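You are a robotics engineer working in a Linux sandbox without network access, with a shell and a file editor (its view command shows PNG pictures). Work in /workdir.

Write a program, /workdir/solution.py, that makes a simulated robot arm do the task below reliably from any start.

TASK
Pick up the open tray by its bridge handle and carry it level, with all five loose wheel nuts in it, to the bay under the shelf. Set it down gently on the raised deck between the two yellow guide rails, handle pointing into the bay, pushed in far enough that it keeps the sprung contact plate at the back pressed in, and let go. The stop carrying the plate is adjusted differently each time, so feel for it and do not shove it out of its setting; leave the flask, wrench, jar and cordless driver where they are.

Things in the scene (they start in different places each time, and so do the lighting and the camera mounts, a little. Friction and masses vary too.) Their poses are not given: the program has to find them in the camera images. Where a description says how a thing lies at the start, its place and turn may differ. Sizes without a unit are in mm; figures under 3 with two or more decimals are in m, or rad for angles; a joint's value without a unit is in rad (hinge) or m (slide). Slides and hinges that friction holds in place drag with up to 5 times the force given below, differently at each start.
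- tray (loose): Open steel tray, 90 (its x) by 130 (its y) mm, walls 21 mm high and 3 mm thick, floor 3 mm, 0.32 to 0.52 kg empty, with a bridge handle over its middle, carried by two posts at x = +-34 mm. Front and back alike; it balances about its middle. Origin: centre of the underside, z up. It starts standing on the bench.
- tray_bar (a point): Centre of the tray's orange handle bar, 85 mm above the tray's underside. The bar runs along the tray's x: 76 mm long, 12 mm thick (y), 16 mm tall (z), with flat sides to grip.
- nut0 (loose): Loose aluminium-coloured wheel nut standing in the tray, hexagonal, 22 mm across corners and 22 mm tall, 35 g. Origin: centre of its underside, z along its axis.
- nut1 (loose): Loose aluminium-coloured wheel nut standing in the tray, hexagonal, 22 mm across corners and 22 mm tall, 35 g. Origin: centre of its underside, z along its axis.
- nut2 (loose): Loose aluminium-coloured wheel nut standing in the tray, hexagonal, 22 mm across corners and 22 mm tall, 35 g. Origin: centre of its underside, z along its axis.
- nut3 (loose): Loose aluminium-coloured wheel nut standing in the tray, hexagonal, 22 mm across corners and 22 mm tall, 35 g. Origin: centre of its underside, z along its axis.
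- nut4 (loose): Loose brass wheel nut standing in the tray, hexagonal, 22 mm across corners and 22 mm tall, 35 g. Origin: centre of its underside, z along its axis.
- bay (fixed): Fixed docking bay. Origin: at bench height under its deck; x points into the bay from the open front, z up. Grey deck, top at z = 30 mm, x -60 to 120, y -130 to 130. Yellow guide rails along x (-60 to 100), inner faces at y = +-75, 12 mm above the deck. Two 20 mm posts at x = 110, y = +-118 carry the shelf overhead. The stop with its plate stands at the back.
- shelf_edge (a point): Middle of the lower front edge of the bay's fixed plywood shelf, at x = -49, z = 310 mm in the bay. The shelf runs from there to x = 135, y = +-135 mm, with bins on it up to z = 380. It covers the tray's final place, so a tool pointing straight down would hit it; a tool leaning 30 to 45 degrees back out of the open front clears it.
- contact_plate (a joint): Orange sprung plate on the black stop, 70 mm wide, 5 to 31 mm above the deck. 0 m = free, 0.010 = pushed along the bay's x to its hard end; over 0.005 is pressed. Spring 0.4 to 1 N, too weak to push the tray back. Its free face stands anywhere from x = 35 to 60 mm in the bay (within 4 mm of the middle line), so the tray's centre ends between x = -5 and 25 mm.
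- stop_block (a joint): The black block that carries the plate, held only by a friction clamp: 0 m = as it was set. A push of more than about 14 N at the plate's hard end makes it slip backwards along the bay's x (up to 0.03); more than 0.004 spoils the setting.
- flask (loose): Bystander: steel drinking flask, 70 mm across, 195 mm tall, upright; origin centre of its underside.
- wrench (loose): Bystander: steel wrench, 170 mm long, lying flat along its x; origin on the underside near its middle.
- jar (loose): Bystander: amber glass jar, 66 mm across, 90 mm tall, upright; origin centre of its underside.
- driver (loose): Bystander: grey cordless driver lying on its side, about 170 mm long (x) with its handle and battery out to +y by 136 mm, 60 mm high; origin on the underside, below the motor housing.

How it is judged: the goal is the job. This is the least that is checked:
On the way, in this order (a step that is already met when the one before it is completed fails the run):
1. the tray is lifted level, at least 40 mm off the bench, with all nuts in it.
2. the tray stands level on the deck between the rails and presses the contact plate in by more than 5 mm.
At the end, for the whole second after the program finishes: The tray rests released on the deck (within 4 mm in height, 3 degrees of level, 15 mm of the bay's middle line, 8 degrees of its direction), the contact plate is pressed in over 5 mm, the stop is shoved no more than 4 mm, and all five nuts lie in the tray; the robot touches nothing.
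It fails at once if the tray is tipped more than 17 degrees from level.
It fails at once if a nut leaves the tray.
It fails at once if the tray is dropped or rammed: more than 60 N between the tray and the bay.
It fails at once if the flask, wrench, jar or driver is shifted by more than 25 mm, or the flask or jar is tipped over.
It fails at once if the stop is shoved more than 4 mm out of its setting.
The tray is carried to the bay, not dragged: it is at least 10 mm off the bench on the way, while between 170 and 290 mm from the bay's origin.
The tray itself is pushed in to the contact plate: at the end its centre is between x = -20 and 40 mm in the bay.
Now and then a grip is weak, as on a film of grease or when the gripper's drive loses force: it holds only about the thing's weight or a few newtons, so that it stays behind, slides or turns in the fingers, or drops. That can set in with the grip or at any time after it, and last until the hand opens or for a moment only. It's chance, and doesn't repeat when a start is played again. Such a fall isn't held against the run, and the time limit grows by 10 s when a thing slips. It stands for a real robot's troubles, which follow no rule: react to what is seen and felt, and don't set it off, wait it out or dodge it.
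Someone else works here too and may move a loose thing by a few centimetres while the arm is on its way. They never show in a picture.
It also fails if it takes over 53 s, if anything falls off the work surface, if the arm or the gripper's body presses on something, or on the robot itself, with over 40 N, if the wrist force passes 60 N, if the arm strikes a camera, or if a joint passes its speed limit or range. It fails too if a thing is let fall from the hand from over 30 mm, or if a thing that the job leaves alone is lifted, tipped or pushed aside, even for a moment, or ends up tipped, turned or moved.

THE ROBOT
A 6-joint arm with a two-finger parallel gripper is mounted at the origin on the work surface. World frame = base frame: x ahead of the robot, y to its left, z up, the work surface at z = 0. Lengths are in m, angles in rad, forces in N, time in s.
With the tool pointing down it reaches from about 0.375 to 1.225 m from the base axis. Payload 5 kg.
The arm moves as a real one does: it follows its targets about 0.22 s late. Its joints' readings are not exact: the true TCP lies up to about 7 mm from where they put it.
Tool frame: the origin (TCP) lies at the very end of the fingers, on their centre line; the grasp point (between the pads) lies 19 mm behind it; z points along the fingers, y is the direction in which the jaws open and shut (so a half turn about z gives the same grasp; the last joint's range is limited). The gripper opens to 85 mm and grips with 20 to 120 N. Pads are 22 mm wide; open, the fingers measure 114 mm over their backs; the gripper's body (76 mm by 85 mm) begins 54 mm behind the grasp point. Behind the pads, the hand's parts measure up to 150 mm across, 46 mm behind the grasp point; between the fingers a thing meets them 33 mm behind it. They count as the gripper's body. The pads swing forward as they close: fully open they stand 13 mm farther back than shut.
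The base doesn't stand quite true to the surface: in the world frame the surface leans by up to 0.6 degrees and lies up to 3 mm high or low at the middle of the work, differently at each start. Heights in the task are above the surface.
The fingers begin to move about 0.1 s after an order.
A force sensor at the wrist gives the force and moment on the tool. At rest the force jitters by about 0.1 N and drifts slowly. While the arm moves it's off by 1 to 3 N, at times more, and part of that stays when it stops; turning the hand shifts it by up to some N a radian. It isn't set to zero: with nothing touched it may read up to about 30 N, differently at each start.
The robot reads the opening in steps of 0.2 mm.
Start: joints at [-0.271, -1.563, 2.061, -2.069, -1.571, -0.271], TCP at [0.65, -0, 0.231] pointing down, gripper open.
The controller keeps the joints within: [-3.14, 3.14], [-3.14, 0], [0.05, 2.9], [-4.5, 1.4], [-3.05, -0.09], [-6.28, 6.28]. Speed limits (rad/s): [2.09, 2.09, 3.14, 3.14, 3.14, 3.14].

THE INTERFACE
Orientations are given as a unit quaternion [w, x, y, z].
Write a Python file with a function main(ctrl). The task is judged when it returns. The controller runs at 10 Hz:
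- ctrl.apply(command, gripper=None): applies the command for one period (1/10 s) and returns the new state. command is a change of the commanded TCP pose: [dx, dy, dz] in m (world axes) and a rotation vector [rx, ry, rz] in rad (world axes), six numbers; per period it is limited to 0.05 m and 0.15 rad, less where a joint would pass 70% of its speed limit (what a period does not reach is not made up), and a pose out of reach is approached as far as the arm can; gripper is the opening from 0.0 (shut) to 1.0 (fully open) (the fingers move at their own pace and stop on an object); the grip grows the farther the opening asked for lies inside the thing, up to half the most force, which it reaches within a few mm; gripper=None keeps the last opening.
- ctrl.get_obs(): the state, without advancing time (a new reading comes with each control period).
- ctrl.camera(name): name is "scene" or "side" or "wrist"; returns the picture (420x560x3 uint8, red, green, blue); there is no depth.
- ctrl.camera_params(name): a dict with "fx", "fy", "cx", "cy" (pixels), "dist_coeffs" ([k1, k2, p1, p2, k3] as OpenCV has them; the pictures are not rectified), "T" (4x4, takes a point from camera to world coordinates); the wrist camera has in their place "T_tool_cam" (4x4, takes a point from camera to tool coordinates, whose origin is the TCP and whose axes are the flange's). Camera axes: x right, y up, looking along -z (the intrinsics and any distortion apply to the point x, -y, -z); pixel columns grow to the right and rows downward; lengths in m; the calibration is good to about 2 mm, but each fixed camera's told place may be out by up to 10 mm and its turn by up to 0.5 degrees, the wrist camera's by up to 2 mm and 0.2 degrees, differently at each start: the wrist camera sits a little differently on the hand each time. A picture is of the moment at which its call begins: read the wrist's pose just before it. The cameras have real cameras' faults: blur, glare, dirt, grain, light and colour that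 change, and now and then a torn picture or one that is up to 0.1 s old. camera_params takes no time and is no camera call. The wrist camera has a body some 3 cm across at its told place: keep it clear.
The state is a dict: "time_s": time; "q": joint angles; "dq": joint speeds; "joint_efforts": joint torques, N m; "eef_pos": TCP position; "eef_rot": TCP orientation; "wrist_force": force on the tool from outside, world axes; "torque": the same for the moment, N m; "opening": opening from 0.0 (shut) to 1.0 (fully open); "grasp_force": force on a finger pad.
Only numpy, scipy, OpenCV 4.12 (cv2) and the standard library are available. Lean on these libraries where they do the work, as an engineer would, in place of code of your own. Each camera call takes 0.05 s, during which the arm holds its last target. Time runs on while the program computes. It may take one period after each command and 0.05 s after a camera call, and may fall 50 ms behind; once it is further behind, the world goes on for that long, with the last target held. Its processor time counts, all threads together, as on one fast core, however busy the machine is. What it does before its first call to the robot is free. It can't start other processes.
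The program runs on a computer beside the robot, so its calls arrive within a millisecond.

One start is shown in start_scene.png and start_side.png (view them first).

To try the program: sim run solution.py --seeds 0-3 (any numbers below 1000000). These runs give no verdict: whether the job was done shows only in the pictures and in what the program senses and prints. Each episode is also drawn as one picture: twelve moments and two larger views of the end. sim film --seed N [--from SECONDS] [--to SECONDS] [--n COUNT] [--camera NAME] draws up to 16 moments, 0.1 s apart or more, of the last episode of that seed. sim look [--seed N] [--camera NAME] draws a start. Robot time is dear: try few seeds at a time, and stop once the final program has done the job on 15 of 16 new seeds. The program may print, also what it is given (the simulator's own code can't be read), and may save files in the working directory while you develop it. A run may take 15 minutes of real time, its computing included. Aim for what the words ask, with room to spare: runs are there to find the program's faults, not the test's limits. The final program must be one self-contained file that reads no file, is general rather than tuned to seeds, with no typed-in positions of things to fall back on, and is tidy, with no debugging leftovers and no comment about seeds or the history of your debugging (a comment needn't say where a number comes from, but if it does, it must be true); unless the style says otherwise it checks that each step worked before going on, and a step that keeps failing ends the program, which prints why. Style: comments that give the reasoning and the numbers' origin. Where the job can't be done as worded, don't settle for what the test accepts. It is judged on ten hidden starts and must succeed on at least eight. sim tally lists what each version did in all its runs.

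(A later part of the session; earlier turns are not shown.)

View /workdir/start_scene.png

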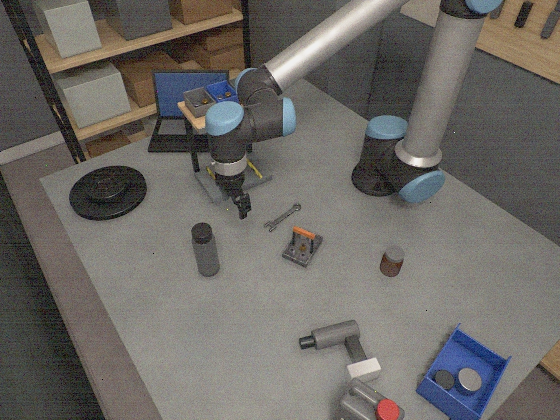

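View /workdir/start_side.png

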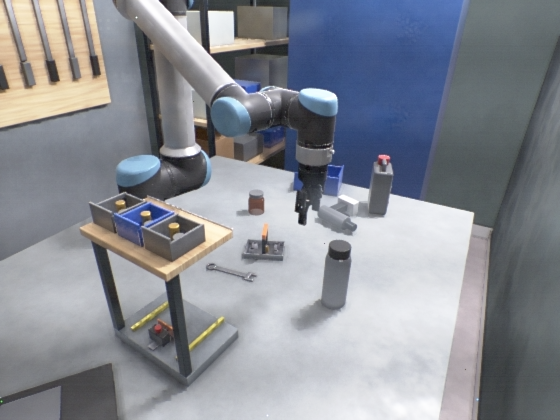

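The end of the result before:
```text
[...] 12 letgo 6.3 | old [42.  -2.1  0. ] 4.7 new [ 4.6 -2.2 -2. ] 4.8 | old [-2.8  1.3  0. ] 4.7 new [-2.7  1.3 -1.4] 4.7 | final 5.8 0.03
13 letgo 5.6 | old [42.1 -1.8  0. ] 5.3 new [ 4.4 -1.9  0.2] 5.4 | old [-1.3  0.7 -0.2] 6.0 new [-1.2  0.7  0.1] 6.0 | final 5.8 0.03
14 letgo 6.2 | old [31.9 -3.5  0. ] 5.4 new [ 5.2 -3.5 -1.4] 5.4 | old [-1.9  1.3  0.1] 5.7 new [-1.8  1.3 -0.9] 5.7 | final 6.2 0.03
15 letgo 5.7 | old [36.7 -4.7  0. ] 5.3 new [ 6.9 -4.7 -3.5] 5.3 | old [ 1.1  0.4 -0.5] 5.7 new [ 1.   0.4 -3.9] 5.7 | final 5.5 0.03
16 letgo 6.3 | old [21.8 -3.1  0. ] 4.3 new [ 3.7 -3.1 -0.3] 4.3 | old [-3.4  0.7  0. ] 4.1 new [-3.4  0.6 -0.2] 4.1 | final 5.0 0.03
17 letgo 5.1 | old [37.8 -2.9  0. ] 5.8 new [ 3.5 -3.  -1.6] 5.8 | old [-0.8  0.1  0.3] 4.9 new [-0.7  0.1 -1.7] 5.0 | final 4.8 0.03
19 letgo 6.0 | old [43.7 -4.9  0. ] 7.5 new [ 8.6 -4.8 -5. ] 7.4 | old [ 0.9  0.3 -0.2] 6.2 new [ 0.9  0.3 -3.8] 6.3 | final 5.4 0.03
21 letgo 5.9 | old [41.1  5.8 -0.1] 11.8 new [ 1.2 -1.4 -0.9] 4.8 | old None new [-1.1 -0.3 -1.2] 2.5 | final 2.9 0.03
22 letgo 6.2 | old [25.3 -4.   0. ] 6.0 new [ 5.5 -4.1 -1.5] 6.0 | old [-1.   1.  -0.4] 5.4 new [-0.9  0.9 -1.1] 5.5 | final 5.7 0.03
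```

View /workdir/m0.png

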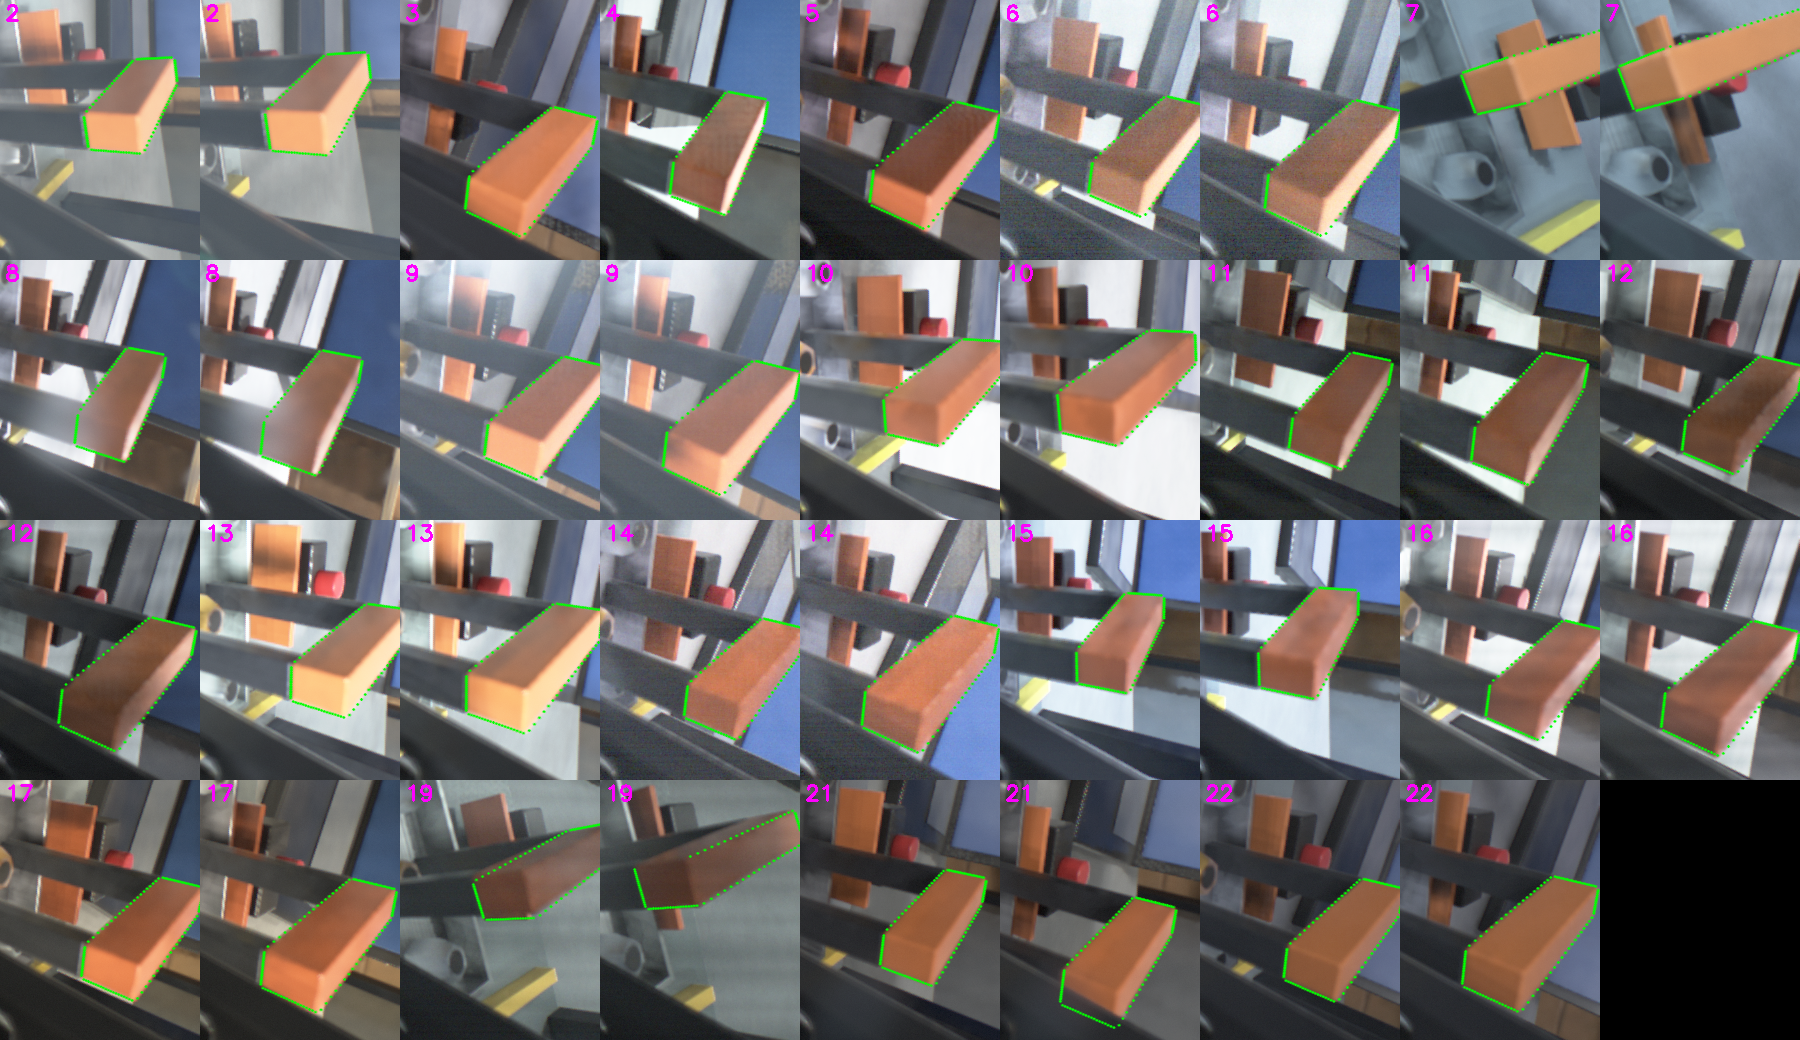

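```bash
cd /workdir; awk 'length>120{print FILENAME": "FNR": "length}' solution.py; sed -n 1,420p solution.py
```

```bash
cd /workdir; sed -n '421,$p' solution.py
```

```text
solution.py: 405: 126
solution.py: 451: 122
solution.py: 633: 121
solution.py: 669: 125
solution.py: 708: 122
solution.py: 861: 123
solution.py: 875: 123
solution.py: 945: 127
"""Carry the tray of wheel nuts to the bay and push it home against the contact plate.

Two things about the cell shape the method.

The forearm's end stands some 200 mm to the side of the wrist.  With the bay turned across the arm
it reaches the shelf long before the tool does, so the hand cannot always hold the handle all the
way in.  The tray is therefore set down on the front of the deck, between the rails, and then slid
home with the fingertips.  A sphere model of the arm chooses each lean and path so as to clear the
shelf and the flask.

The stop sits on a metal strip that ends about 4 mm behind the plate's free face, so a tray lying
flat and square on the deck meets the strip before the plate counts as pressed.  The strip is 20 mm
wide and the plate 70 mm, so the tray is docked turned by 5.5 degrees: it still lies flat and clear
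of the rails, and presses the plate's end in by 4 + 25 tan 5.5 = 6.4 mm.

Lengths are in m, angles in rad, forces in N.  A hand pose is (x, y, z, heading, lean, spin): the
TCP, the direction in which the fingers point over the bench, their angle from the vertical, and
the turn about the fingers (0 = jaws level, camera on top).
"""
import functools
import itertools

import cv2
import numpy as np
from scipy.optimize import least_squares
from scipy.spatial.transform import Rotation

cv2.setNumThreads(1)
DEG = np.pi / 180
UP = np.array([0.0, 0.0, 1.0])
PERIOD = 0.1
TIME_LIMIT = 53.0

# Sizes from the task, as (lower, upper) corners of boxes in the thing's own frame.  The rails'
# width and the plate's thickness are not given; they were measured in wrist pictures.
BAR_HEIGHT = 0.085
DECK_HEIGHT = 0.030
TRAY_HALF_LENGTH = 0.045
BAR = ((-0.038, -0.006, 0.077), (0.038, 0.006, 0.093))
HANDLE = ((-0.038, -0.006, 0.0), (0.038, 0.006, 0.093))
PAN = ((-0.045, -0.065, 0.0), (0.045, 0.065, 0.025))
RAILS = (((-0.060, 0.075, 0.030), (0.100, 0.083, 0.042)),
         ((-0.060, -0.083, 0.030), (0.100, -0.075, 0.042)))
PLATE_TOP, PLATE_THICKNESS = 0.061, 0.004
SHELF = (((-0.049, -0.135, 0.310), (0.135, 0.135, 0.332)),     # the board
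         ((0.000, -0.135, 0.310), (0.135, 0.135, 0.380)))       # the bins, which the pictures show set back
FLASK = ((0.035, 0.170), (0.030, 0.195))    # (radius, height) of its body and of its cap
CANISTER = ((0.065, 0.190), (0.030, 0.225))  # the red-capped one behind the tray, sized from the pictures
CLUTTER_HEIGHT = 0.090      # the jar: the tallest of the things that are not looked for
STRIP_SETBACK = 0.004       # from the plate's travel, seen with the tray against the strip
STRIP_HALF_WIDTH = 0.010    # measured in a wrist picture
DOCK_TURN = 5.5 * DEG       # between the 2.3 degrees that just press the plate and the 8 allowed

# Hue and its spread in degrees, as the cameras see the paint.
ORANGE, YELLOW, RED = (22, 11), (52, 13), (356, 8)

# Link lengths of a UR10e, which reproduce the given start pose; TOOL is from wrist to TCP.
SHOULDER, UPPER_ARM, FOREARM, WRIST_1, WRIST_2, TOOL = 0.1807, 0.6127, 0.57155, 0.17415, 0.11985, 0.289
# The controller cuts a command short at 70 % of the speed limits, so plan for less than that.
JOINT_SPEEDS = 0.55 * np.array([2.09, 2.09, 3.14, 3.14, 3.14, 3.14])
AMPLE_GAP = 0.025           # clearance beyond which a pose or path is no better
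LEAST_GAP = 0.002           # clearance below which the arm is not sent
SHUT = 0.007                # an opening below this has no 12 mm bar in it
CARRY_HEIGHT = 0.054        # tray's underside: 12 mm over the rails, and no far fall if it slips


class StepFailed(Exception):
    """A step did not work and cannot be put right."""


class GripLost(Exception):
    """The tray slid in the fingers or left them."""


# ---------------------------------------------------------------- geometry

def rot_z(angle):
    c, s = np.cos(angle), np.sin(angle)
    return np.array([[c, -s, 0], [s, c, 0], [0, 0, 1]])


def to_world(frame, points):
    """A frame is (x, y, z, yaw) of a level thing."""
    return np.asarray(points) @ rot_z(frame[3]).T + frame[:3]


def to_local(frame, points):
    return (np.asarray(points) - frame[:3]) @ rot_z(frame[3])


def nearest_turn(yaw, wanted):
    """Of a thing's two like directions, the one nearer to `wanted`."""
    return wanted + (yaw - wanted + np.pi / 2) % np.pi - np.pi / 2


def unit(v):
    return v / np.linalg.norm(v, axis=-1, keepdims=True)


def hand_rotation(pose):
    return Rotation.from_euler("ZYZ", pose[..., 3:] * [1, -1, 1] + [0, np.pi, np.pi])


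def shifted(pose, offset):
    return pose + np.r_[offset, 0, 0, 0]


def backed_off(pose, distance, slope):
    """The pose drawn back along a line that leans `slope` from the vertical."""
    return shifted(pose, distance * rot_z(pose[3]) @ [-np.sin(slope), 0, np.cos(slope)])


def grip_pose(tray, lean):
    """The pads on the bar's middle, as deep as leaves 6 mm between the bar's rear corner and
    the knuckles (52 mm behind the TCP)."""
    depth = 0.046 - BAR[1][0] * np.sin(lean) - 0.008 * np.cos(lean)
    tip = [depth * np.sin(lean), 0, BAR_HEIGHT - depth * np.cos(lean)]
    return np.r_[to_world(tray, tip), tray[3], lean, 0]


def sight_pose(grip, distance):
    """Backed off along the wrist camera's ray to the pads (26 degrees off the tool's axis), so that
    the bar keeps its place between the fingers in the picture."""
    return backed_off(grip, distance, grip[4] - 26 * DEG)


def box_gap(points, box):
    d = np.maximum(box[0] - points, points - box[1])
    return np.linalg.norm(np.maximum(d, 0), axis=-1) + np.minimum(d.max(-1), 0)


def cylinder_gap(points, place, radius, height):
    d = np.stack([np.linalg.norm(points[..., :2] - place[:2], axis=-1) - radius, points[..., 2] - height], -1)
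    return np.linalg.norm(np.maximum(d, 0), axis=-1) + np.minimum(d.max(-1), 0)


class Posture:
    """The arm's links for a row of hand poses.  The joint ranges leave only one solution."""

    def __init__(self, poses):
        self.tip = poses[:, :3]
        self.R = hand_rotation(poses).as_matrix()
        x, z = self.R[..., 0], self.R[..., 2]
        self.wrist_3 = self.tip - TOOL * z
        wx, wy = self.wrist_3[:, 0], self.wrist_3[:, 1]
        base = np.arctan2(wy, wx) - np.arcsin(np.minimum(WRIST_1 / np.hypot(wx, wy), 1))
        self.ahead = np.stack([np.cos(base), np.sin(base), 0 * base], -1)
        self.left = np.cross(UP, self.ahead)
        self.link = unit(np.cross(z, self.left))
        self.wrist_2 = self.wrist_3 - WRIST_2 * self.link
        self.wrist_1 = self.wrist_2 - WRIST_1 * self.left
        out, up = np.vecdot(self.wrist_1, self.ahead), self.wrist_1[:, 2] - SHOULDER
        bend = np.arccos(np.clip((out**2 + up**2 - UPPER_ARM**2 - FOREARM**2) / (2 * UPPER_ARM * FOREARM), -1, 1))
        lift = np.arctan2(up, out) + np.arctan2(FOREARM * np.sin(bend), UPPER_ARM + FOREARM * np.cos(bend))
        self.elbow = UPPER_ARM * (np.cos(lift)[:, None] * self.ahead + np.sin(lift)[:, None] * UP) + SHOULDER * UP
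        pitch = np.arctan2(self.link[:, 2], np.vecdot(self.link, self.ahead))
        self.joints = np.stack([base, -lift, bend, lift - bend - pitch - np.pi / 2,
                                -np.arccos(np.vecdot(z, self.left)),
                                np.arctan2(np.vecdot(np.cross(self.link, x), z), np.vecdot(self.link, x))], -1)

    def arm_spheres(self):
        """Centres and radii for forearm and wrist.  The forearm's flat end cap, which comes nearest to the
        shelf, is a ring of small spheres 54 mm out from the forearm's axis; it was found to touch at 50."""
        turn = np.linspace(0, 2 * np.pi, 12, endpoint=False)[:, None, None]
        tube = self.wrist_1 + 0.039 * self.left
        parts = [(self.wrist_1 - 0.003 * self.left + 0.036 * (np.cos(turn) * self.ahead + np.sin(turn) * UP), 0.012),
                 (np.linspace(tube, tube + 0.3 * (self.elbow - self.wrist_1), 7), 0.051),
                 (np.linspace(tube, self.wrist_2, 5), 0.050),
                 (np.linspace(self.wrist_2 - 0.02 * self.link, self.wrist_3, 5), 0.050)]
        return (np.concatenate([centres for centres, _ in parts]),
                np.concatenate([np.full((len(centres), 1), r) for centres, r in parts]))

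    def hand_spheres(self):
        """The same for the last link, the gripper's body, its knuckles, the camera and the fingers."""
        parts = np.array([(0, 0, -s, 0.048) for s in np.linspace(0.115, 0.305, 8)]
                         + [(0, y, -0.080, 0.025) for y in (-0.050, 0, 0.050)]
                         + [(0.066, 0.014, -0.143, 0.022), (0, 0, -0.045, 0.025), (0, 0, -0.012, 0.014)])
        return self.tip + np.einsum("nij,kj->kni", self.R, parts[:, :3]), parts[:, 3:]


class Cell:
    """What has been found on the bench, and how far hand poses keep the arm from it."""

    def __init__(self, bay, tray, flask, canister):
        self.bay, self.tray, self.flask, self.canister = bay, tray, flask, canister
        self.plate_x = None

    def gap(self, poses, carrying=False, round_tray=False):
        """Least clearance for each pose; `round_tray` makes the standing tray an obstacle too."""
        flat = poses.reshape(-1, 6)
        posture = Posture(flat)
        arm, hand = posture.arm_spheres(), posture.hand_spheres()
        # Folded past 2.75 rad the arm nears its own upper link; 0.1 rad of elbow is some 50 mm at the wrist.
        gaps = [arm[0][..., 2] - arm[1] - CLUTTER_HEIGHT, 0.5 * (2.75 - posture.joints[None, :, 2])]
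        cylinders = [(place, *size) for place, sizes in ((self.flask, FLASK), (self.canister, CANISTER))
                     if place is not None for size in sizes]
        for centres, radii in (arm, hand):
            gaps += [box_gap(to_local(self.bay, centres), box) - radii for box in SHELF]
            gaps += [cylinder_gap(centres, *cylinder) - radii for cylinder in cylinders]
        if carrying:    # the tray, under the fingers, as a disc through its corners
            gaps.append(cylinder_gap(flat[None, :, :3], self.flask, *FLASK[0]) - 0.085)
        if round_tray:
            gaps += [box_gap(to_local(self.tray, hand[0]), box) - hand[1] for box in (HANDLE, PAN)]
        return np.concatenate(gaps).min(0).reshape(poses.shape[:-1])

    def route(self, start, goal, **what):
        """The curve from start to goal (a parabola in pose space) that best keeps its distance."""
        rises = (0,) if what.get("carrying") else (0, 0.08)
        pulls = np.array([np.r_[rot_z(self.bay[3]) @ [back, side, rise], turn, 0, 0]
                          for back in (0, -0.07, -0.15) for side in (0, -0.07, -0.15)
                          for rise in rises for turn in (0, 0.4)])

        def curves(pull, count):
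            s = np.linspace(0, 1, count)[:, None]
            return start + s * (goal - start) + 2 * s * (1 - s) * pull[..., None, :]

        ends = self.gap(np.array([start, goal]), **what).min()
        pull = pulls[0]
        if self.gap(curves(pull, 20), **what).min() < min(AMPLE_GAP, ends) - 1e-4:
            want = np.maximum(AMPLE_GAP + 0.01 - self.gap(curves(pulls, 14), **what), 0)
            pull = pulls[np.argmin((want**3).sum(1) + 1e-6 * np.linalg.norm(pulls * [1, 1, 1, 0.2, 0, 0], axis=1))]
        path = curves(pull, 60)
        least = self.gap(path, **what).min()
        if least < min(LEAST_GAP, ends - 0.002):
            raise StepFailed(f"no clear path for the arm (best clearance {least * 1000:.0f} mm)")
        return path

    def best(self, options, penalties, what):
        """Index of the option (a few poses each) with the best clearance less its penalty."""
        gaps = self.gap(np.array(options)).min(1)
        choice = np.argmax(np.minimum(gaps, AMPLE_GAP) - np.array(penalties))
        if gaps[choice] < LEAST_GAP:
            raise StepFailed(f"the shelf and the flask leave the arm no room to {what} "
                             f"(best clearance {gaps.max() * 1000:.0f} mm)")
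        return choice


# ---------------------------------------------------------------- vision

class View:
    """A picture and the camera that took it."""

    def __init__(self, image, params, T):
        self.rgb, self.params, self.R, self.origin = image.astype(np.float32), params, T[:3, :3], T[:3, 3]

    def project(self, points):
        c = (points - self.origin) @ self.R
        depth = np.maximum(-c[..., 2], 1e-3)
        x, y = c[..., 0] / depth, -c[..., 1] / depth
        p = self.params
        k1, k2, p1, p2, k3 = p["dist_coeffs"]
        r = x * x + y * y
        f = 1 + r * (k1 + r * (k2 + r * k3))
        return np.stack([p["fx"] * (x * f + 2 * p1 * x * y + p2 * (r + 2 * x * x)) + p["cx"],
                         p["fy"] * (y * f + p1 * (r + 2 * y * y) + 2 * p2 * x * y) + p["cy"]], -1)

    def sample(self, layer, points):
        return read_pixels(layer, self.project(points))

    @functools.cached_property
    def balanced(self):
        """Smoothed and white balanced.  Most of any picture is grey, so its median gives the balance."""
        grey = np.median(self.rgb[::8, ::8].reshape(-1, 3), axis=0) + 5
        return cv2.GaussianBlur(self.rgb, (0, 0), 0.7) * (grey.mean() / grey)

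    def tint(self, colour):
        """How purely each pixel has this colour, 0 to 1: for finding things in any light.  Dark pixels
        count less, as their hue is mostly grain."""
        hue, saturation, value = cv2.split(cv2.cvtColor(self.balanced, cv2.COLOR_RGB2HSV))
        off = (np.where(hue < colour[0] - 180, hue + 360, hue) - colour[0]) / colour[1]
        return saturation * value / (value + 30) * np.exp(-0.5 * np.minimum(off * off, 30))

    def warmth(self):
        """Red less blue: high on orange and yellow, nil on grey.  Being linear in the picture, it keeps
        a blurred edge in its true place."""
        return self.balanced[..., 0] - self.balanced[..., 2]


def read_pixels(layer, uv, outside=0.0):
    return cv2.remap(layer, uv.astype(np.float32), None, cv2.INTER_LINEAR, borderValue=outside)


WORK_AREA = (0.2, 1.0, -0.55, 0.55)     # x and y ranges of the bench in front of the robot
PALM_ROW = 368                          # below this row the hand fills the wrist picture
FLASK_SCORE = 0.008                     # a flask in plain view scores 0.02 to 0.05
WIDE_FACE = 14                          # pixels; a side face seen this wide shows its paint
CELL = 0.003                            # about one pixel of the fixed cameras


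def plan_grid(area, height, cell=CELL):
    x, y = np.meshgrid(np.arange(area[0], area[1], cell), np.arange(area[2], area[3], cell))
    return np.stack([x, y, np.full_like(x, height)], -1)


def find_strips(plan, grid, length, offsets, width, yaws=np.arange(0, 180, 5) * DEG):
    """Best match of parallel strips in a plan view: (score, centre, yaw).  A strip has negative flanks, so
    that broad patches of the colour (plywood, the jar) score nothing, and every strip must be there."""
    reach = int(np.hypot(length / 2, 3 * width) / CELL) + 1
    x, y = np.meshgrid(*[np.arange(-reach, reach + 1) * CELL] * 2)
    matches = []
    for yaw in yaws:
        c, s = np.cos(yaw), np.sin(yaw)
        across = ((y * c - x * s) / width) ** 2
        kernel = (1 - across) * np.exp(-across / 2) * np.clip((length / 2 - abs(x * c + y * s)) / CELL + 0.5, 0, 1)
        strip = np.maximum(cv2.filter2D(plan, -1, kernel / kernel[kernel > 0].sum(), borderType=cv2.BORDER_CONSTANT), 0)
        moves = [np.array([[1, 0, s * offset / CELL], [0, 1, -c * offset / CELL]]) for offset in offsets]
        response = np.prod([cv2.warpAffine(strip, move, strip.shape[::-1]) for move in moves], axis=0)
        _, score, _, (i, j) = cv2.minMaxLoc(response)
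        matches.append((score ** (1 / len(offsets)), grid[j, i], yaw))
    return max(matches, key=lambda match: match[0])


def find_bay(views):
    """Rough bay frame from the two yellow rails, or None.  Its open front faces the bench's middle."""
    grid = plan_grid(WORK_AREA, 0.040)
    plan = sum(np.minimum(view.sample(view.tint(YELLOW), grid), 0.3) for view in views)
    score, centre, yaw = find_strips(plan, grid, 0.160, (-0.079, 0.079), 0.009)
    outwards = centre - grid.mean((0, 1))
    yaw = nearest_turn(yaw, np.arctan2(outwards[1], outwards[0]))
    return np.r_[centre - rot_z(yaw) @ [0.020, 0, 0.040], yaw] if score > 0.04 else None


def find_tray(view, bay):
    """Rough frame of the tray on the bench, or None.  The bay is left out, as its plate is orange too."""
    grid = plan_grid(WORK_AREA, BAR_HEIGHT + 0.003)
    plan = view.sample(view.tint(ORANGE), grid)
    plan[to_local(bay, grid)[..., 0] > -0.060] = 0
    score, centre, yaw = find_strips(plan, grid, 0.076, (0,), 0.011)
    return np.r_[centre[:2], bay[2], nearest_turn(yaw, bay[3])] if score > 0.05 else None


def refind_tray(view, last, height_spread):
    """Frame of the tray in a wrist picture, within 10 cm and 45 degrees of its last known one, or None."""
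    x, y, z, yaw = last
    grid = plan_grid((x - 0.1, x + 0.1, y - 0.1, y + 0.1), z + BAR[1][2])
    score, centre, yaw = find_strips(view.sample(view.tint(ORANGE), grid), grid, 0.076, (0,), 0.009,
                                     yaw + np.arange(-45, 46, 5) * DEG)
    if score < 0.04:
        return None
    return fit_boxes(view, [BAR], np.r_[centre[:2], z, yaw], (0.02, 0.02, height_spread, 0.2), (28, 10, 4))


def find_flask(views, bay, area=WORK_AREA, cell=0.005):
    """(score, place) of the flask: in each picture a smooth upright body between two edges, under a
    dark cap.  Only the bench in front of the bay is searched, as the arm goes nowhere else."""
    grid = plan_grid(area, 0.0, cell)
    heights = np.linspace(0.02, 0.14, 5)
    total = (to_local(bay, grid)[..., 0] < -0.09).astype(float)
    for view in views:
        grey = np.log(cv2.GaussianBlur(view.rgb.mean(2), (0, 0), 0.8) + 15)
        away = unit((grid - view.origin) * [1, 1, 0])
        across = np.cross(away, UP)

        def shade(side, z, nearer=0.0):
            return view.sample(grey, grid + side * across + z * UP - nearer * away)

        edges = [np.mean([np.minimum(abs(shade(0.041 * s, z) - shade(0.029 * s, z)), 0.2) for z in heights], 0)
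                 for s in (-1, 1)]
        body = np.array([[shade(s, z, 0.030) for z in heights] for s in (-0.015, 0, 0.015)])
        rough = abs(np.diff(body, axis=1)).mean((0, 1))
        cap = np.min([shade(s, 0.140, 0.033) - shade(s, 0.183, 0.026) for s in (-0.012, 0, 0.012)], 0)
        beside_cap = np.minimum(shade(-0.042, 0.183), shade(0.042, 0.183)) - shade(0, 0.183, 0.026)
        cap = np.minimum(cap, beside_cap)
        score = (np.sqrt(edges[0] * edges[1]) + 0.01) * (np.clip(cap, 0, 0.4) + 0.02) / (1 + (rough / 0.07) ** 2)
        total *= cv2.GaussianBlur(score, (0, 0), 1.5)   # the cameras do not quite agree
    _, score, _, (i, j) = cv2.minMaxLoc(total)
    return np.sqrt(score), grid[j, i]


def register(view, bay):
    """Shift a fixed camera, whose told place and turn are worth up to 20 mm on the bench, so that it
    sees the rails where the wrist camera did."""
    shifts = plan_grid((-0.03, 0.03, -0.03, 0.03), 0.0, 0.002).reshape(-1, 1, 3)
    yellow = np.minimum(view.tint(YELLOW), 0.3)

    def cover(aside):
        line = [(x, y + aside, 0.040) for x in np.linspace(-0.060, 0.100, 41) for y in (-0.079, 0.079)]
        return view.sample(yellow, to_world(bay, line) + shifts).mean(1)

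    score = cover(0) - 0.5 * (cover(-0.008) + cover(0.008))
    if score.max() > 0.02:
        view.origin = view.origin - shifts[score.argmax(), 0]
    return view


def find_canister(views):
    """Place of the canister's red cap, or None if the cameras do not both see one.  Leaning far back,
    the wrist can reach it from a tray at the back of the bench."""
    grid = plan_grid((*WORK_AREA[:3], 0.9), 0.218, 0.005)
    red = np.min([cv2.blur(view.sample(view.tint(RED), grid), (7, 7)) for view in views], axis=0)
    _, score, _, (i, j) = cv2.minMaxLoc(red)
    return grid[j, i] if score > 0.04 else None


def outline(view, frame, boxes):
    """Points round the boxes' outlines: for each the innermost and outermost place at which the paint can
    be seen to end, and the outward normal in the picture.  The two differ where a side face is seen at a
    grazing angle, because it then mirrors the grey room and may or may not look painted."""
    inner, outer, normals = [], [], []

    def add(start, end, inner_drop, outer_drop):
        a, b = view.project(to_world(frame, [start, end]))
        length = np.linalg.norm(b - a)
        if length > 7:      # keep 3 pixels off the corners, which blur rounds
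            points = start + np.linspace(3 / length, 1 - 3 / length, int(np.clip(length / 2, 3, 20)))[:, None] * (end - start)
            inner.append(points - inner_drop)
            outer.append(points - outer_drop)
            normals.append(np.tile([a[1] - b[1], b[0] - a[0]], (len(points), 1)) / length)

    for (x0, y0, z0), (x1, y1, z1) in boxes:
        top, drop = np.array([(x0, y0, z1), (x1, y0, z1), (x1, y1, z1), (x0, y1, z1)]), (z1 - z0) * UP
        upper, lower = view.project(to_world(frame, [top, top - drop]))
        along, down = unit(np.roll(upper, -1, axis=0) - upper), lower - upper
        down = (down + np.roll(down, -1, axis=0)) / 2
        widths = along[:, 0] * down[:, 1] - along[:, 1] * down[:, 0]    # of the side faces; negative if hidden
        for i, width in enumerate(widths):
            start, end = top[i], top[(i + 1) % 4]
            add(start, end, drop * (width > WIDE_FACE), drop * (width > 0))
            if width > WIDE_FACE and widths[i - 1] < 1:
                add(start, start - drop, 0, 0)
```

```text
            if width > WIDE_FACE and widths[(i + 1) % 4] < 1:
                add(end - drop, end, 0, 0)
    return np.vstack(inner), np.vstack(outer), np.vstack(normals)


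def fit_boxes(view, boxes, frame, spread, reaches=(20, 10, 4)):
    """Fit painted boxes to their edges in a wrist picture, starting from a rough frame that is trusted
    to `spread` and searching ever fewer pixels to either side.  Returns the frame, or None if too little
    of the outline was found there."""
    layer = view.warmth()
    layer[PALM_ROW:] = np.nan
    fitted = frame
    for reach in reaches:
        inner, outer, normals = outline(view, fitted, boxes)
        uv = view.project(to_world(fitted, inner))
        band = np.vecdot(view.project(to_world(fitted, outer)) - uv, normals)
        steps = np.arange(-reach - 2, reach + WIDE_FACE + 3)
        profile = read_pixels(layer, uv[:, None] + steps[:, None] * normals[:, None], np.nan)
        fall = np.maximum(np.nan_to_num(profile[:, :-2] - profile[:, 2:]), 0)
        peak = (fall[:, 1:-1] * (steps[2:-2] <= reach + band[:, None])).argmax(1)
        before, strength, after = np.take_along_axis(fall, peak[:, None] + np.arange(3), 1).T
        fraction = np.clip(0.5 * (after - before) / np.maximum(2 * strength - before - after, 1e-3), -1, 1)
        found = uv + normals * (steps[2:-2][peak] + fraction)[:, None]
        in_sight = np.isfinite(profile[:, reach + 2])
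        seen = in_sight & (strength > max(3.0, 0.25 * np.median(strength)))

        def misfit(p):
            short, past = (np.vecdot(found - view.project(to_world(p, edge)), normals)[seen] for edge in (inner, outer))
            return np.r_[np.minimum(short, 0) + np.maximum(past, 0), (p - frame) / spread]

        result = least_squares(misfit, fitted, loss="soft_l1", f_scale=0.7, x_scale=[1, 1, 1, 10], max_nfev=10, ftol=1e-3)
        fitted = result.x
    agreeing = np.sum(abs(result.fun[:-4]) < 1.5)
    return fitted if agreeing > max(0.55 * in_sight.sum(), 0.3 * len(inner)) else None


def align_bar(view, frame):
    """The frame, shifted by up to 10 mm, for which the bar's outline best parts orange from the rest.
    From close by that is 40 pixels, too far to search edge by edge against a cluttered background."""
    inner, outer, normals = outline(view, frame, [BAR])
    steps = np.arange(-0.010, 0.0101, 0.001)
    shifts = np.array(list(itertools.product(steps, steps, (-0.003, 0, 0.003))))
    orange = view.tint(ORANGE)
    inside, outside = (read_pixels(orange, view.project(to_world(frame, edge) + shifts[:, None]) + pixels * normals)
                       for edge, pixels in ((inner, -4), (outer, 4)))
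    return frame + np.r_[shifts[(inside - outside).sum(1).argmax()], 0]


def find_plate(view, bay):
    """x of the plate's face in the bay, or None.  It is taken from the top rear edge, which stands out
    against the black block and shows to both sides of the handle once the tray is in."""
    step = 0.0005
    x, y = np.meshgrid(np.arange(0.032, 0.080, step), np.linspace(-0.030, 0.030, 31))
    paint = view.sample(view.warmth(), to_world(bay, np.stack([x, y, np.full_like(x, PLATE_TOP)], -1)))
    fall = np.median(paint[:, :-4] - paint[:, 4:], axis=0)
    if fall.max() < 4:
        return None
    weight = np.maximum(fall - 0.6 * fall.max(), 0) * (abs(np.arange(len(fall)) - fall.argmax()) < 5)
    return np.average(x[0, 2:-2], weights=weight) - PLATE_THICKNESS


# ---------------------------------------------------------------- motion

class Arm:
    """The controller, with the commanded pose kept as a hand pose."""

    def __init__(self, ctrl):
        self.ctrl = ctrl
        self.obs = ctrl.get_obs()
        x = Rotation.from_quat(self.obs["eef_rot"], scalar_first=True).as_matrix()[:, 0]
        self.pose = np.r_[self.obs["eef_pos"], np.arctan2(x[1], x[0]), 0, 0]    # it starts pointing down

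    @property
    def force(self):
        return np.array(self.obs["wrist_force"])

    @property
    def opening(self):
        return 0.085 * self.obs["opening"]

    def step(self, pose, opening=None):
        turn = (hand_rotation(pose) * hand_rotation(self.pose).inv()).as_rotvec()
        self.obs = self.ctrl.apply(np.r_[pose[:3] - self.pose[:3], turn], None if opening is None else opening / 0.085)
        self.pose = pose

    def wait(self, periods, opening=None):
        """Hold still; returns the mean force meanwhile."""
        forces = []
        for _ in range(periods):
            self.step(self.pose, opening)
            forces.append(self.force)
        return np.mean(forces, axis=0)

    def settle(self):
        """Wait until the arm has caught up with its target."""
        for _ in range(10):
            self.wait(1)
            if np.linalg.norm(self.obs["eef_pos"] - self.pose[:3]) < 0.0005 and abs(self.obs["dq"]).max() < 0.02:
                break

    def halt(self):
        """Take back the distance by which the target has run ahead of the arm."""
        self.step(np.r_[self.obs["eef_pos"], self.pose[3:]])

    def follow(self, path, speed, opening=None, watch=None, limit=15.0, ramp=4):
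        """Run along a path, easing in and out over `ramp` periods.  `watch` is called after each
        period.  Returns False if a force of `limit` stopped it (the sensor errs by 3 N on the move)."""
        turns = hand_rotation(path)
        joint_steps = abs(np.diff(np.unwrap(Posture(path).joints, axis=0), axis=0))
        times = np.max([np.linalg.norm(np.diff(path[:, :3], axis=0), axis=1) / speed,
                        (turns[1:] * turns[:-1].inv()).magnitude() / min(1.3, 5 * speed),
                        (joint_steps / JOINT_SPEEDS).max(1)], axis=0)
        clock = np.r_[0, np.cumsum(times + 1e-9)]
        progress = np.cumsum(np.convolve(np.ones(int(clock[-1] / PERIOD) + 1), np.ones(ramp)))
        free = self.force
        for t in progress / progress[-1] * clock[-1]:
            self.step(np.array([np.interp(t, clock, column) for column in path.T]), opening)
            if np.linalg.norm(self.force - free) > limit:
                self.halt()
                return False
            if watch:
                watch()
        return True

    def line(self, goal, speed, **options):
        return self.follow(np.linspace(self.pose, goal, 20), speed, **options)

    def view(self, name, count=3):
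        """The median of a few pictures, which removes torn ones and some grain."""
        params = self.ctrl.camera_params(name)
        T = params.get("T")
        if T is None:
            obs, hand = self.ctrl.get_obs(), np.eye(4)
            hand[:3, :3] = Rotation.from_quat(obs["eef_rot"], scalar_first=True).as_matrix()
            hand[:3, 3] = obs["eef_pos"]
            T = hand @ params["T_tool_cam"]
        if count == 1:
            return View(self.ctrl.camera(name), params, np.asarray(T))
        a, b, c = (self.ctrl.camera(name) for _ in range(3))
        return View(np.maximum(np.minimum(a, b), np.minimum(np.maximum(a, b), c)), params, np.asarray(T))


def unobstructed(arrived, doing):
    if not arrived:
        raise StepFailed(f"the hand met something while {doing}")


def retry(measure, missing):
    """Pictures have passing faults, so look a few times before giving up."""
    for _ in range(3):
        result = measure()
        if result is not None:
            return result
    raise StepFailed(f"could not find {missing}")


class GripWatch:
    """Notices the tray slipping.  The jaws shut once the bar has left them; before that, a bar that
    slides down or tips forward draws its front end back in the wrist picture."""

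    def __init__(self, arm, cell, most_slide):
        self.arm, self.cell, self.most_slide, self.ticks = arm, cell, most_slide, itertools.count()
        view = arm.view("wrist")
        along = np.linspace(0.010, 0.060, 101)
        top = np.array([[(x, y, BAR[1][2]) for y in (-0.003, 0, 0.003)] for x in along])
        self.pixels = view.project(to_world(cell.tray, top))
        self.length = self.bar_length(view)

    def bar_length(self, view):
        profile = read_pixels(view.tint(ORANGE), self.pixels).mean(1)
        return 0.0005 * np.sum(profile > max(0.05, 0.5 * np.median(profile[:20])))

    def slide(self):
        return self.length - self.bar_length(self.arm.view("wrist", 1))

    def sag(self):
        """How much lower the tray hangs; the camera sees the bar's end 19 degrees off the tool's axis."""
        return np.clip(self.slide() / np.tan(self.arm.pose[4] - 19 * DEG), 0, 0.025)

    def feel(self):
        if self.arm.opening < SHUT:
            raise GripLost("the tray left the fingers")

    def look(self):
        self.feel()
        if all(self.slide() > self.most_slide for _ in range(2)):   # twice, as one picture may be torn
            raise GripLost("the tray slid in the fingers")

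    def __call__(self):
        self.feel()
        # Over the deck's edge there is no place to put the tray down, so there it is carried on.
        if next(self.ticks) % 3 == 2 and to_local(self.cell.bay, self.arm.pose[:3])[0] < -0.135:
            self.look()


# ---------------------------------------------------------------- the job

class Job:
    def __init__(self, ctrl):
        self.arm = Arm(ctrl)
        self.cell = retry(self.find_things, "the bay, the tray and the flask")

    def say(self, text):
        print(f"{self.arm.obs['time_s']:5.1f} s  {text}")

    def find_things(self):
        scene, side = self.arm.view("scene"), self.arm.view("side")
        bay = find_bay([scene, side])
        if bay is None:
            return None
        tray = find_tray(scene, bay)
        score, flask = find_flask([scene, side], bay)
        return Cell(bay, tray, flask, find_canister([scene, side])) if tray is not None and score > FLASK_SCORE else None

    def travel(self, goal, opening=None, **what):
        path = self.cell.route(self.arm.pose, goal, **what)
        unobstructed(self.arm.follow(path, 0.35, opening), "moving")
        self.arm.settle()

    def face_bay(self, **what):
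        """Bring the wrist camera to where it sees both rails from end to end."""
        bay = self.cell.bay
        choices = list(itertools.product((-0.11, -0.13, -0.15), (0, 10 * DEG, 20 * DEG)))
        poses = [[np.r_[to_world(bay, [x, 0, 0.165]), bay[3] + turn, 38 * DEG, 0]] for x, turn in choices]
        choice = self.cell.best(poses, [0.01 * turn - 0.05 * x for x, turn in choices], "look into the bay")
        self.travel(poses[choice][0], 0.085, **what)

    def measure_bay(self):
        """(bay frame, plate's x, picture).  The fixed cameras and the joints each err by several mm;
        measured from the hand, close to where it will work, most of that drops out."""
        def measure():
            view = self.arm.view("wrist")
            bay = fit_boxes(view, RAILS, self.cell.bay, (0.02, 0.02, 0.01, 0.1), (36, 20, 8, 4))
            plate_x = None if bay is None else find_plate(view, bay)
            return None if plate_x is None else (bay, plate_x, view)

        return retry(measure, "the rails and the plate from the wrist")

    def survey_bay(self):
        cell = self.cell
        self.face_bay()
        cell.bay, cell.plate_x, _ = self.measure_bay()
        cell.tray[2] = cell.bay[2]
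        if not 0.030 < cell.plate_x < 0.065:
            raise StepFailed(f"the plate was seen at x = {cell.plate_x * 1000:.0f} mm, outside its range")
        self.say(f"bay measured, plate at x = {cell.plate_x * 1000:.1f} mm")

    def measure_tray(self, height_spread=1e-4):
        return retry(lambda: refind_tray(self.arm.view("wrist"), self.cell.tray, height_spread), "the handle from the wrist")

    def survey_tray(self):
        """Look down on the bar, at 22 degrees of lean straight down.  No end face shows from there, so its
        length in the picture gives its height, which the later, slanting looks take as known."""
        cell = self.cell
        leans = np.arange(22, 63, 8) * DEG
        for _ in range(2):
            poses = [[backed_off(grip_pose(cell.tray, lean), 0.115, lean - 14 * DEG)] for lean in leans]
            self.travel(poses[cell.best(poses, 0.02 * leans, "look at the tray")][0], 0.085)
            expected, cell.tray = cell.tray, self.measure_tray(0.01)
            if abs(to_local(expected, cell.tray[:3])[0]) < 0.022:   # else an end may have been out of sight
                break

    def survey_flask(self):
        """Place the flask again, now that the bay is measured and the arm is off it: the hand may have to
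        pass close over it."""
        cell = self.cell
        x, y, _ = cell.flask
        views = [register(self.arm.view(name), cell.bay) for name in ("scene", "side")]
        score, flask = find_flask(views, cell.bay, (x - 0.07, x + 0.07, y - 0.07, y + 0.07), 0.003)
        if score > FLASK_SCORE:
            cell.flask = flask

    def tray_in_bay(self):
        return np.r_[to_local(self.cell.bay, self.cell.tray[:3]), self.cell.tray[3] - self.cell.bay[3]]

    def landing_poses(self, lean, x, turn, hover):
        """Hand poses with the tray `hover` over the deck, on the deck, and let go of."""
        bay = self.cell.bay
        down = grip_pose(np.r_[to_world(bay, [x, 0, DECK_HEIGHT]), bay[3] + turn], lean)
        return shifted(down, hover * UP), down, backed_off(down, 0.065, lean)

    def plan_landing(self):
        """(lean, x, turn, hover) for the tray's first place on the deck.  More lean takes the forearm back
        from the shelf but brings the hand down towards the flask.  Setting the tray down nearer the edge
        (its middle at least 18 mm inside), turned further (4 mm from the rails at 8 degrees) or from lower
        over the rails (6 mm) gains room too, and is used only as far as needed."""
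        choices = list(itertools.product(np.arange(42, 67, 2) * DEG, (-0.022, -0.032, -0.042),
                                         DOCK_TURN + np.array([0, 1.25, 2.5]) * DEG, (CARRY_HEIGHT - DECK_HEIGHT, 0.018)))
        options = []
        for choice in choices:
            grip = grip_pose(self.cell.tray, choice[0])
            options.append([grip, sight_pose(grip, 0.06), *self.landing_poses(*choice)])
        penalties = [0.010 * lean - 0.1 * x + 0.05 * turn - 0.3 * hover for lean, x, turn, hover in choices]
        return choices[self.cell.best(options, penalties, "set the tray down")]

    def grip(self, lean):
        """Close in on the bar, looking again after each move, since someone may shift the tray."""
        arm, cell = self.arm, self.cell
        distance = 0.06
        self.travel(sight_pose(grip_pose(cell.tray, lean), distance), 0.085)
        for _ in range(6):
            tray = self.measure_tray()
            moved = np.linalg.norm(tray[:2] - cell.tray[:2]) + BAR[1][0] * abs(tray[3] - cell.tray[3])
            cell.tray = tray
            if distance == 0 and moved < 0.004:
                break
            # Go nearer only once the tray is where it was; the open jaws have 36 mm to either side.
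            distance = 0.06 if moved > 0.012 else 0
            goal = sight_pose(grip_pose(tray, lean), distance)
            if cell.gap(goal) < LEAST_GAP:
                raise StepFailed("the arm has no room to reach the handle")
            unobstructed(arm.line(goal, 0.15, ramp=3), "reaching for the handle")
            arm.settle()
        else:
            raise StepFailed("the handle's place would not settle")
        arm.wait(8, opening=0.0)
        if not 0.008 < arm.opening < 0.016:
            raise GripLost(f"the jaws shut to {arm.opening * 1000:.0f} mm, not on the 12 mm bar")

    def lower(self, brisk, slow):
        """Lower the tray until the wrist feels half the lightest tray's weight taken off it, and return
        whether it did.  The arm is stiff (10 N/mm) and late, so it goes 12 mm/s over the distance `brisk`,
        where no touch is expected, and 5 mm/s over the distance `slow`."""
        arm = self.arm
        hanging = arm.wait(1)[2]
        for drop in [0.0012] * int(max(brisk, 0) / 0.0012) + [0.0005] * int(slow / 0.0005):
            arm.step(shifted(arm.pose, -drop * UP))
            if arm.force[2] - hanging > 2.5:
                arm.halt()
                return True
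            if arm.opening < SHUT:
                break
        return False

    def carry(self, landing, most_slide):
        """Lift the gripped tray, take it to the bay and set it down on the deck."""
        arm, cell = self.arm, self.cell
        lean = landing[0]
        watch = GripWatch(arm, cell, most_slide)
        # Where the hand really sits on the handle, along it and upwards; the jaws centre it sideways.
        seat = to_local(cell.tray, arm.pose[:3]) - to_local(cell.tray, grip_pose(cell.tray, lean)[:3])
        over, down, _ = (shifted(pose, rot_z(pose[3]) @ (seat * [1, 0, 1])) for pose in self.landing_poses(*landing))
        lifted = shifted(arm.pose, (CARRY_HEIGHT - DECK_HEIGHT * self.on_deck()) * UP)
        path = cell.route(lifted, over, carrying=True)
        standing = arm.wait(1)[2]
        try:
            unobstructed(arm.line(lifted, 0.10, watch=watch, limit=20), "lifting the tray")
            arm.settle()
            weight = standing - arm.force[2]
            watch.look()
            if weight < 2.0:    # the lightest tray weighs 4.9 N with its nuts
                raise GripLost("the tray stayed behind")
            self.say(f"tray lifted, {weight:.1f} N")
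            unobstructed(arm.follow(path, 0.22, watch=watch, ramp=6), "carrying the tray")
        except GripLost:
            self.put_down(lifted, watch)
            raise
        arm.settle()
        if not self.lower(over[2] - down[2] - 0.004, 0.012):
            watch.feel()
            raise StepFailed("did not feel the deck under the tray")
        self.say(f"tray set down, {(arm.pose[2] - down[2]) * 1000:+.1f} mm from the expected height")

    def put_down(self, lifted, watch):
        """After a slip: if the tray is still in the fingers, stand it on the bench.  That is done on the
        spot, unless the hand would come down on the flask; then it goes back to where it was lifted."""
        arm, cell = self.arm, self.cell
        overrun = (arm.pose[:3] - arm.obs["eef_pos"]) * [1, 1, 0]
        arm.settle()
        if arm.opening < SHUT:
            arm.line(shifted(arm.pose, -overrun), 0.2, ramp=2)      # back over the place where it fell
            return
        height = CARRY_HEIGHT + arm.pose[2] - lifted[2] - DECK_HEIGHT * self.on_deck()
        if cell.gap(shifted(arm.pose, -height * UP)) < 0.010 < np.linalg.norm(arm.pose[:2] - lifted[:2]):
            unobstructed(arm.follow(cell.route(arm.pose, lifted, carrying=True), 0.22), "taking the tray back")
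            arm.settle()
        height -= watch.sag()
        if height > 0.018:      # stay clear of the wrench, which may lie underneath
            arm.line(shifted(arm.pose, (0.018 - height) * UP), 0.08, limit=4, ramp=2)
            arm.settle()
        self.lower(min(height, 0.018) - 0.005, 0.025)

    def on_deck(self):
        return self.tray_in_bay()[0] > RAILS[0][0][0]

    def let_go(self, lean):
        """Open and draw back, along the fingers if there is room.  The tray is taken to be under the hand."""
        arm, cell = self.arm, self.cell
        cell.tray = np.r_[arm.pose[:3] - grip_pose(np.r_[0, 0, 0, arm.pose[3]], lean)[:3], arm.pose[3]]
        cell.tray[2] = cell.bay[2] + DECK_HEIGHT * self.on_deck()
        arm.wait(4, opening=0.085)
        poses = [[backed_off(arm.pose, 0.065, slope)] for slope in (lean, lean / 2, 0)]
        goal = poses[cell.best(poses, (0, 0.015, 0.020), "leave the handle")][0]
        unobstructed(arm.line(goal, 0.15, ramp=3), "leaving the handle")
        arm.settle()

    def seated(self):
        """Whether the tray stands on the deck between the rails, near enough the docking turn for the
        push to bring it there."""
        x, y, _, turn = self.tray_in_bay()
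        return x > -0.052 and abs(y) < 0.010 and abs(turn - DOCK_TURN) < 4.5 * DEG

    def bring_tray(self):
        for attempt in range(5):
            lean, x, turn, _ = landing = self.plan_landing()
            self.say(f"lean {lean / DEG:.0f} deg, landing at x = {x * 1000:.0f} mm, turned {turn / DEG:.1f} deg")
            try:
                self.grip(lean)
                # A slide of 2 mm tips the tray by some 3 degrees.  After two fresh grips, twice that will do.
                self.carry(landing, 0.002 if attempt < 2 else 0.004)
            except GripLost as trouble:
                self.say(str(trouble))
            self.let_go(lean)
            if self.on_deck():
                self.cell.tray = self.measure_tray()
                if self.seated():
                    return
            self.survey_tray()
        raise StepFailed("could not get the tray onto the deck")

    def push_pose(self, x, y, lean, turn):
        """Shut fingers with the 22 mm edge of their tips flat against the rear wall, at (x, y) in the bay,
        of a tray at the docking turn.  An edge, unlike a point, keeps the tray from swinging far."""
        bay = self.cell.bay
        wall = np.r_[to_world(bay, [x, y, DECK_HEIGHT]), bay[3] + DOCK_TURN]
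        pose = np.array([0, 0, 0, turn, lean, -np.arctan2(np.cos(turn) * np.cos(lean), np.sin(turn))])
        # The tips' corners (7 mm thick each); the lowest passes 5 mm over the deck.
        corners = hand_rotation(pose).apply([(a, b, 0) for a in (-0.011, 0.011) for b in (-0.007, 0.007)])
        edge = corners[np.argsort(corners[:, 0])[2:]].mean(0)
        return np.r_[to_world(wall, [-edge[0], -edge[1], 0.005 - corners[:, 2].min()]), wall[3] + turn, pose[4:]]

    def push_home(self):
        """Slide the tray in by its rear wall until it is felt to come up against the stop."""
        arm, cell = self.arm, self.cell
        x, y, _, _ = self.tray_in_bay()
        half = TRAY_HALF_LENGTH / np.cos(DOCK_TURN)
        rear = x - half
        home = cell.plate_x + STRIP_SETBACK - STRIP_HALF_WIDTH * np.tan(DOCK_TURN) - 2 * half
        # With less lean than this, too little of the handle is in the wrist picture.
        choices = list(itertools.product(np.array([46, 50, 54]) * DEG, np.arange(0, 41, 5) * DEG))
        options = [[self.push_pose(wall, y, *choice) for wall in (rear - 0.012, rear, home + 0.005)] for choice in choices]
        # Coming in from the side slants the edge on a wall that is only 21 mm high.
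        penalties = [0.02 * np.tan(lean) * np.sin(turn) + 0.001 * lean for lean, turn in choices]
        choice = cell.best(options, penalties, "push the tray in")
        (lean, turn), behind = choices[choice], options[choice][0]
        self.say(f"pushing with lean {lean / DEG:.0f} deg, turned {turn / DEG:.0f} deg")

        self.travel(backed_off(behind, 0.030, lean), 0.0, round_tray=True)
        unobstructed(arm.line(behind, 0.10, limit=8, ramp=2), "reaching behind the tray")
        arm.settle()
        # Turning the hand shifts it by a few mm against the earlier pictures, so centre it on the handle anew.
        if self.turn_wanting() is not None:
            y += np.clip(self.tray_in_bay()[1] - y, -0.006, 0.006)
            arm.step(self.push_pose(rear - 0.012, y, lean, turn))
        unobstructed(arm.line(self.push_pose(home - 0.002, y, lean, turn), 0.025, limit=10, ramp=3), "sliding the tray in")

        # The last stretch is felt, as the stop may come 7 mm later than the pictures put it.  It shows as a
        # step of force on top of the deck's friction and the spring; at 3 mm/s the force stays well
        # below the 14 N that could move it.
        inwards = rot_z(cell.bay[3])[:, 0]
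        drag = []
        for beyond in np.arange(-0.0017, 0.012, 0.0003):
            arm.step(self.push_pose(home + beyond, y, lean, turn))
            drag.append(-arm.force @ inwards)
            if len(drag) > 2 and drag[-1] - np.median(drag[-10:-1]) > 2.5:
                break
        else:
            raise StepFailed("did not feel the stop where it should be")
        self.say(f"stop felt {beyond * 1000:+.1f} mm from where it was seen")
        arm.halt()
        cell.tray[:3] += inwards * (home + beyond + half - self.tray_in_bay()[0])
        self.trim_turn(inwards)
        # Let go at 1 mm/s: on a slippery deck the spring would otherwise throw the tray back, beyond
        # the place at which friction holds it.
        for _ in range(18):
            arm.step(shifted(arm.pose, -0.0001 * inwards))
        unobstructed(arm.line(backed_off(arm.pose, 0.05, lean), 0.12, ramp=3), "leaving the tray")

    def turn_wanting(self, tracking=False):
        """How far the tray is short of the docking turn, seen from the pushing hand, or None.
        While `tracking`, it has hardly moved since the last look."""
        cell = self.cell
        view = self.arm.view("wrist", 1 if tracking else 3)
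        rough = cell.tray if tracking else align_bar(view, cell.tray)
        tray = fit_boxes(view, [BAR], rough, (0.002, 0.002, 0.002, 0.05), (8, 4))
        if tray is None or np.linalg.norm(tray[:3] - rough[:3]) > 0.008:
            return None
        cell.tray = tray
        return DOCK_TURN - self.tray_in_bay()[3]

    def trim_turn(self, inwards):
        """Sliding can change the tray's turn by a degree or two.  Pressing the rear wall 32 mm to one side of
        the strip's corner swings the tray about that corner, 0.3 degrees a step, while the camera watches.
        The strip takes that force, not the stop."""
        arm, cell = self.arm, self.cell
        wanting = self.turn_wanting()
        if wanting is None or abs(wanting) < 0.8 * DEG:
            return
        self.say(f"trimming the tray's turn by {wanting / DEG:+.1f} deg")
        sense = np.sign(wanting)
        arm.step(shifted(arm.pose, -0.003 * inwards))
        along_wall = rot_z(cell.tray[3])[:, 1] * (-STRIP_HALF_WIDTH - 0.032 * sense)
        unobstructed(arm.line(shifted(arm.pose, along_wall), 0.08, ramp=2), "moving along the tray")
        arm.settle()
        free = arm.force
        # The gap just made, 1.5 mm of give in the arm, and the swing itself.
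        limit = arm.pose[:3] @ inwards + 0.003 + 0.0015 + 0.032 * abs(wanting)
        while arm.pose[:3] @ inwards < limit and (push := (free - arm.force) @ inwards) < 10:
            touching = push > 1.0
            wanting = self.turn_wanting(tracking=True) if touching else None
            if wanting is not None and sense * wanting < 0.3 * DEG:     # the arm runs on by about a step
                break
            arm.step(shifted(arm.pose, (0.00015 if touching else 0.0003) * inwards))
        arm.halt()

    def docked(self):
        """Look from clear of the tray: is the plate in by more than 5 mm, with the tray well placed?"""
        cell = self.cell
        self.face_bay(round_tray=True)
        bay, plate_x, view = self.measure_bay()
        cell.tray[2] = bay[2] + DECK_HEIGHT
        tray = refind_tray(view, cell.tray, 1e-4)
        cell.tray = self.measure_tray() if tray is None else tray
        pressed, y, turn = plate_x - cell.plate_x, to_local(bay, cell.tray[:3])[1], cell.tray[3] - bay[3]
        self.say(f"plate pressed {pressed * 1000:.1f} mm, tray {y * 1000:+.1f} mm off the middle, turned {turn / DEG:.1f} deg")
        return pressed > 0.0052 and abs(y) < 0.010 and abs(turn) < 7.5 * DEG

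    def run(self):
        self.survey_bay()
        self.survey_tray()
        self.survey_flask()
        self.bring_tray()
        self.push_home()
        if self.docked():
            return
        if self.arm.obs["time_s"] < TIME_LIMIT - 15:    # a second push and look take up to 15 s
            self.push_home()
            if self.docked():
                return
        raise StepFailed("the tray does not stand properly against the pressed plate")


def main(ctrl):
    try:
        Job(ctrl).run()
        print("done: the tray is docked")
    except StepFailed as reason:
        print(f"stopped: {reason}")
```

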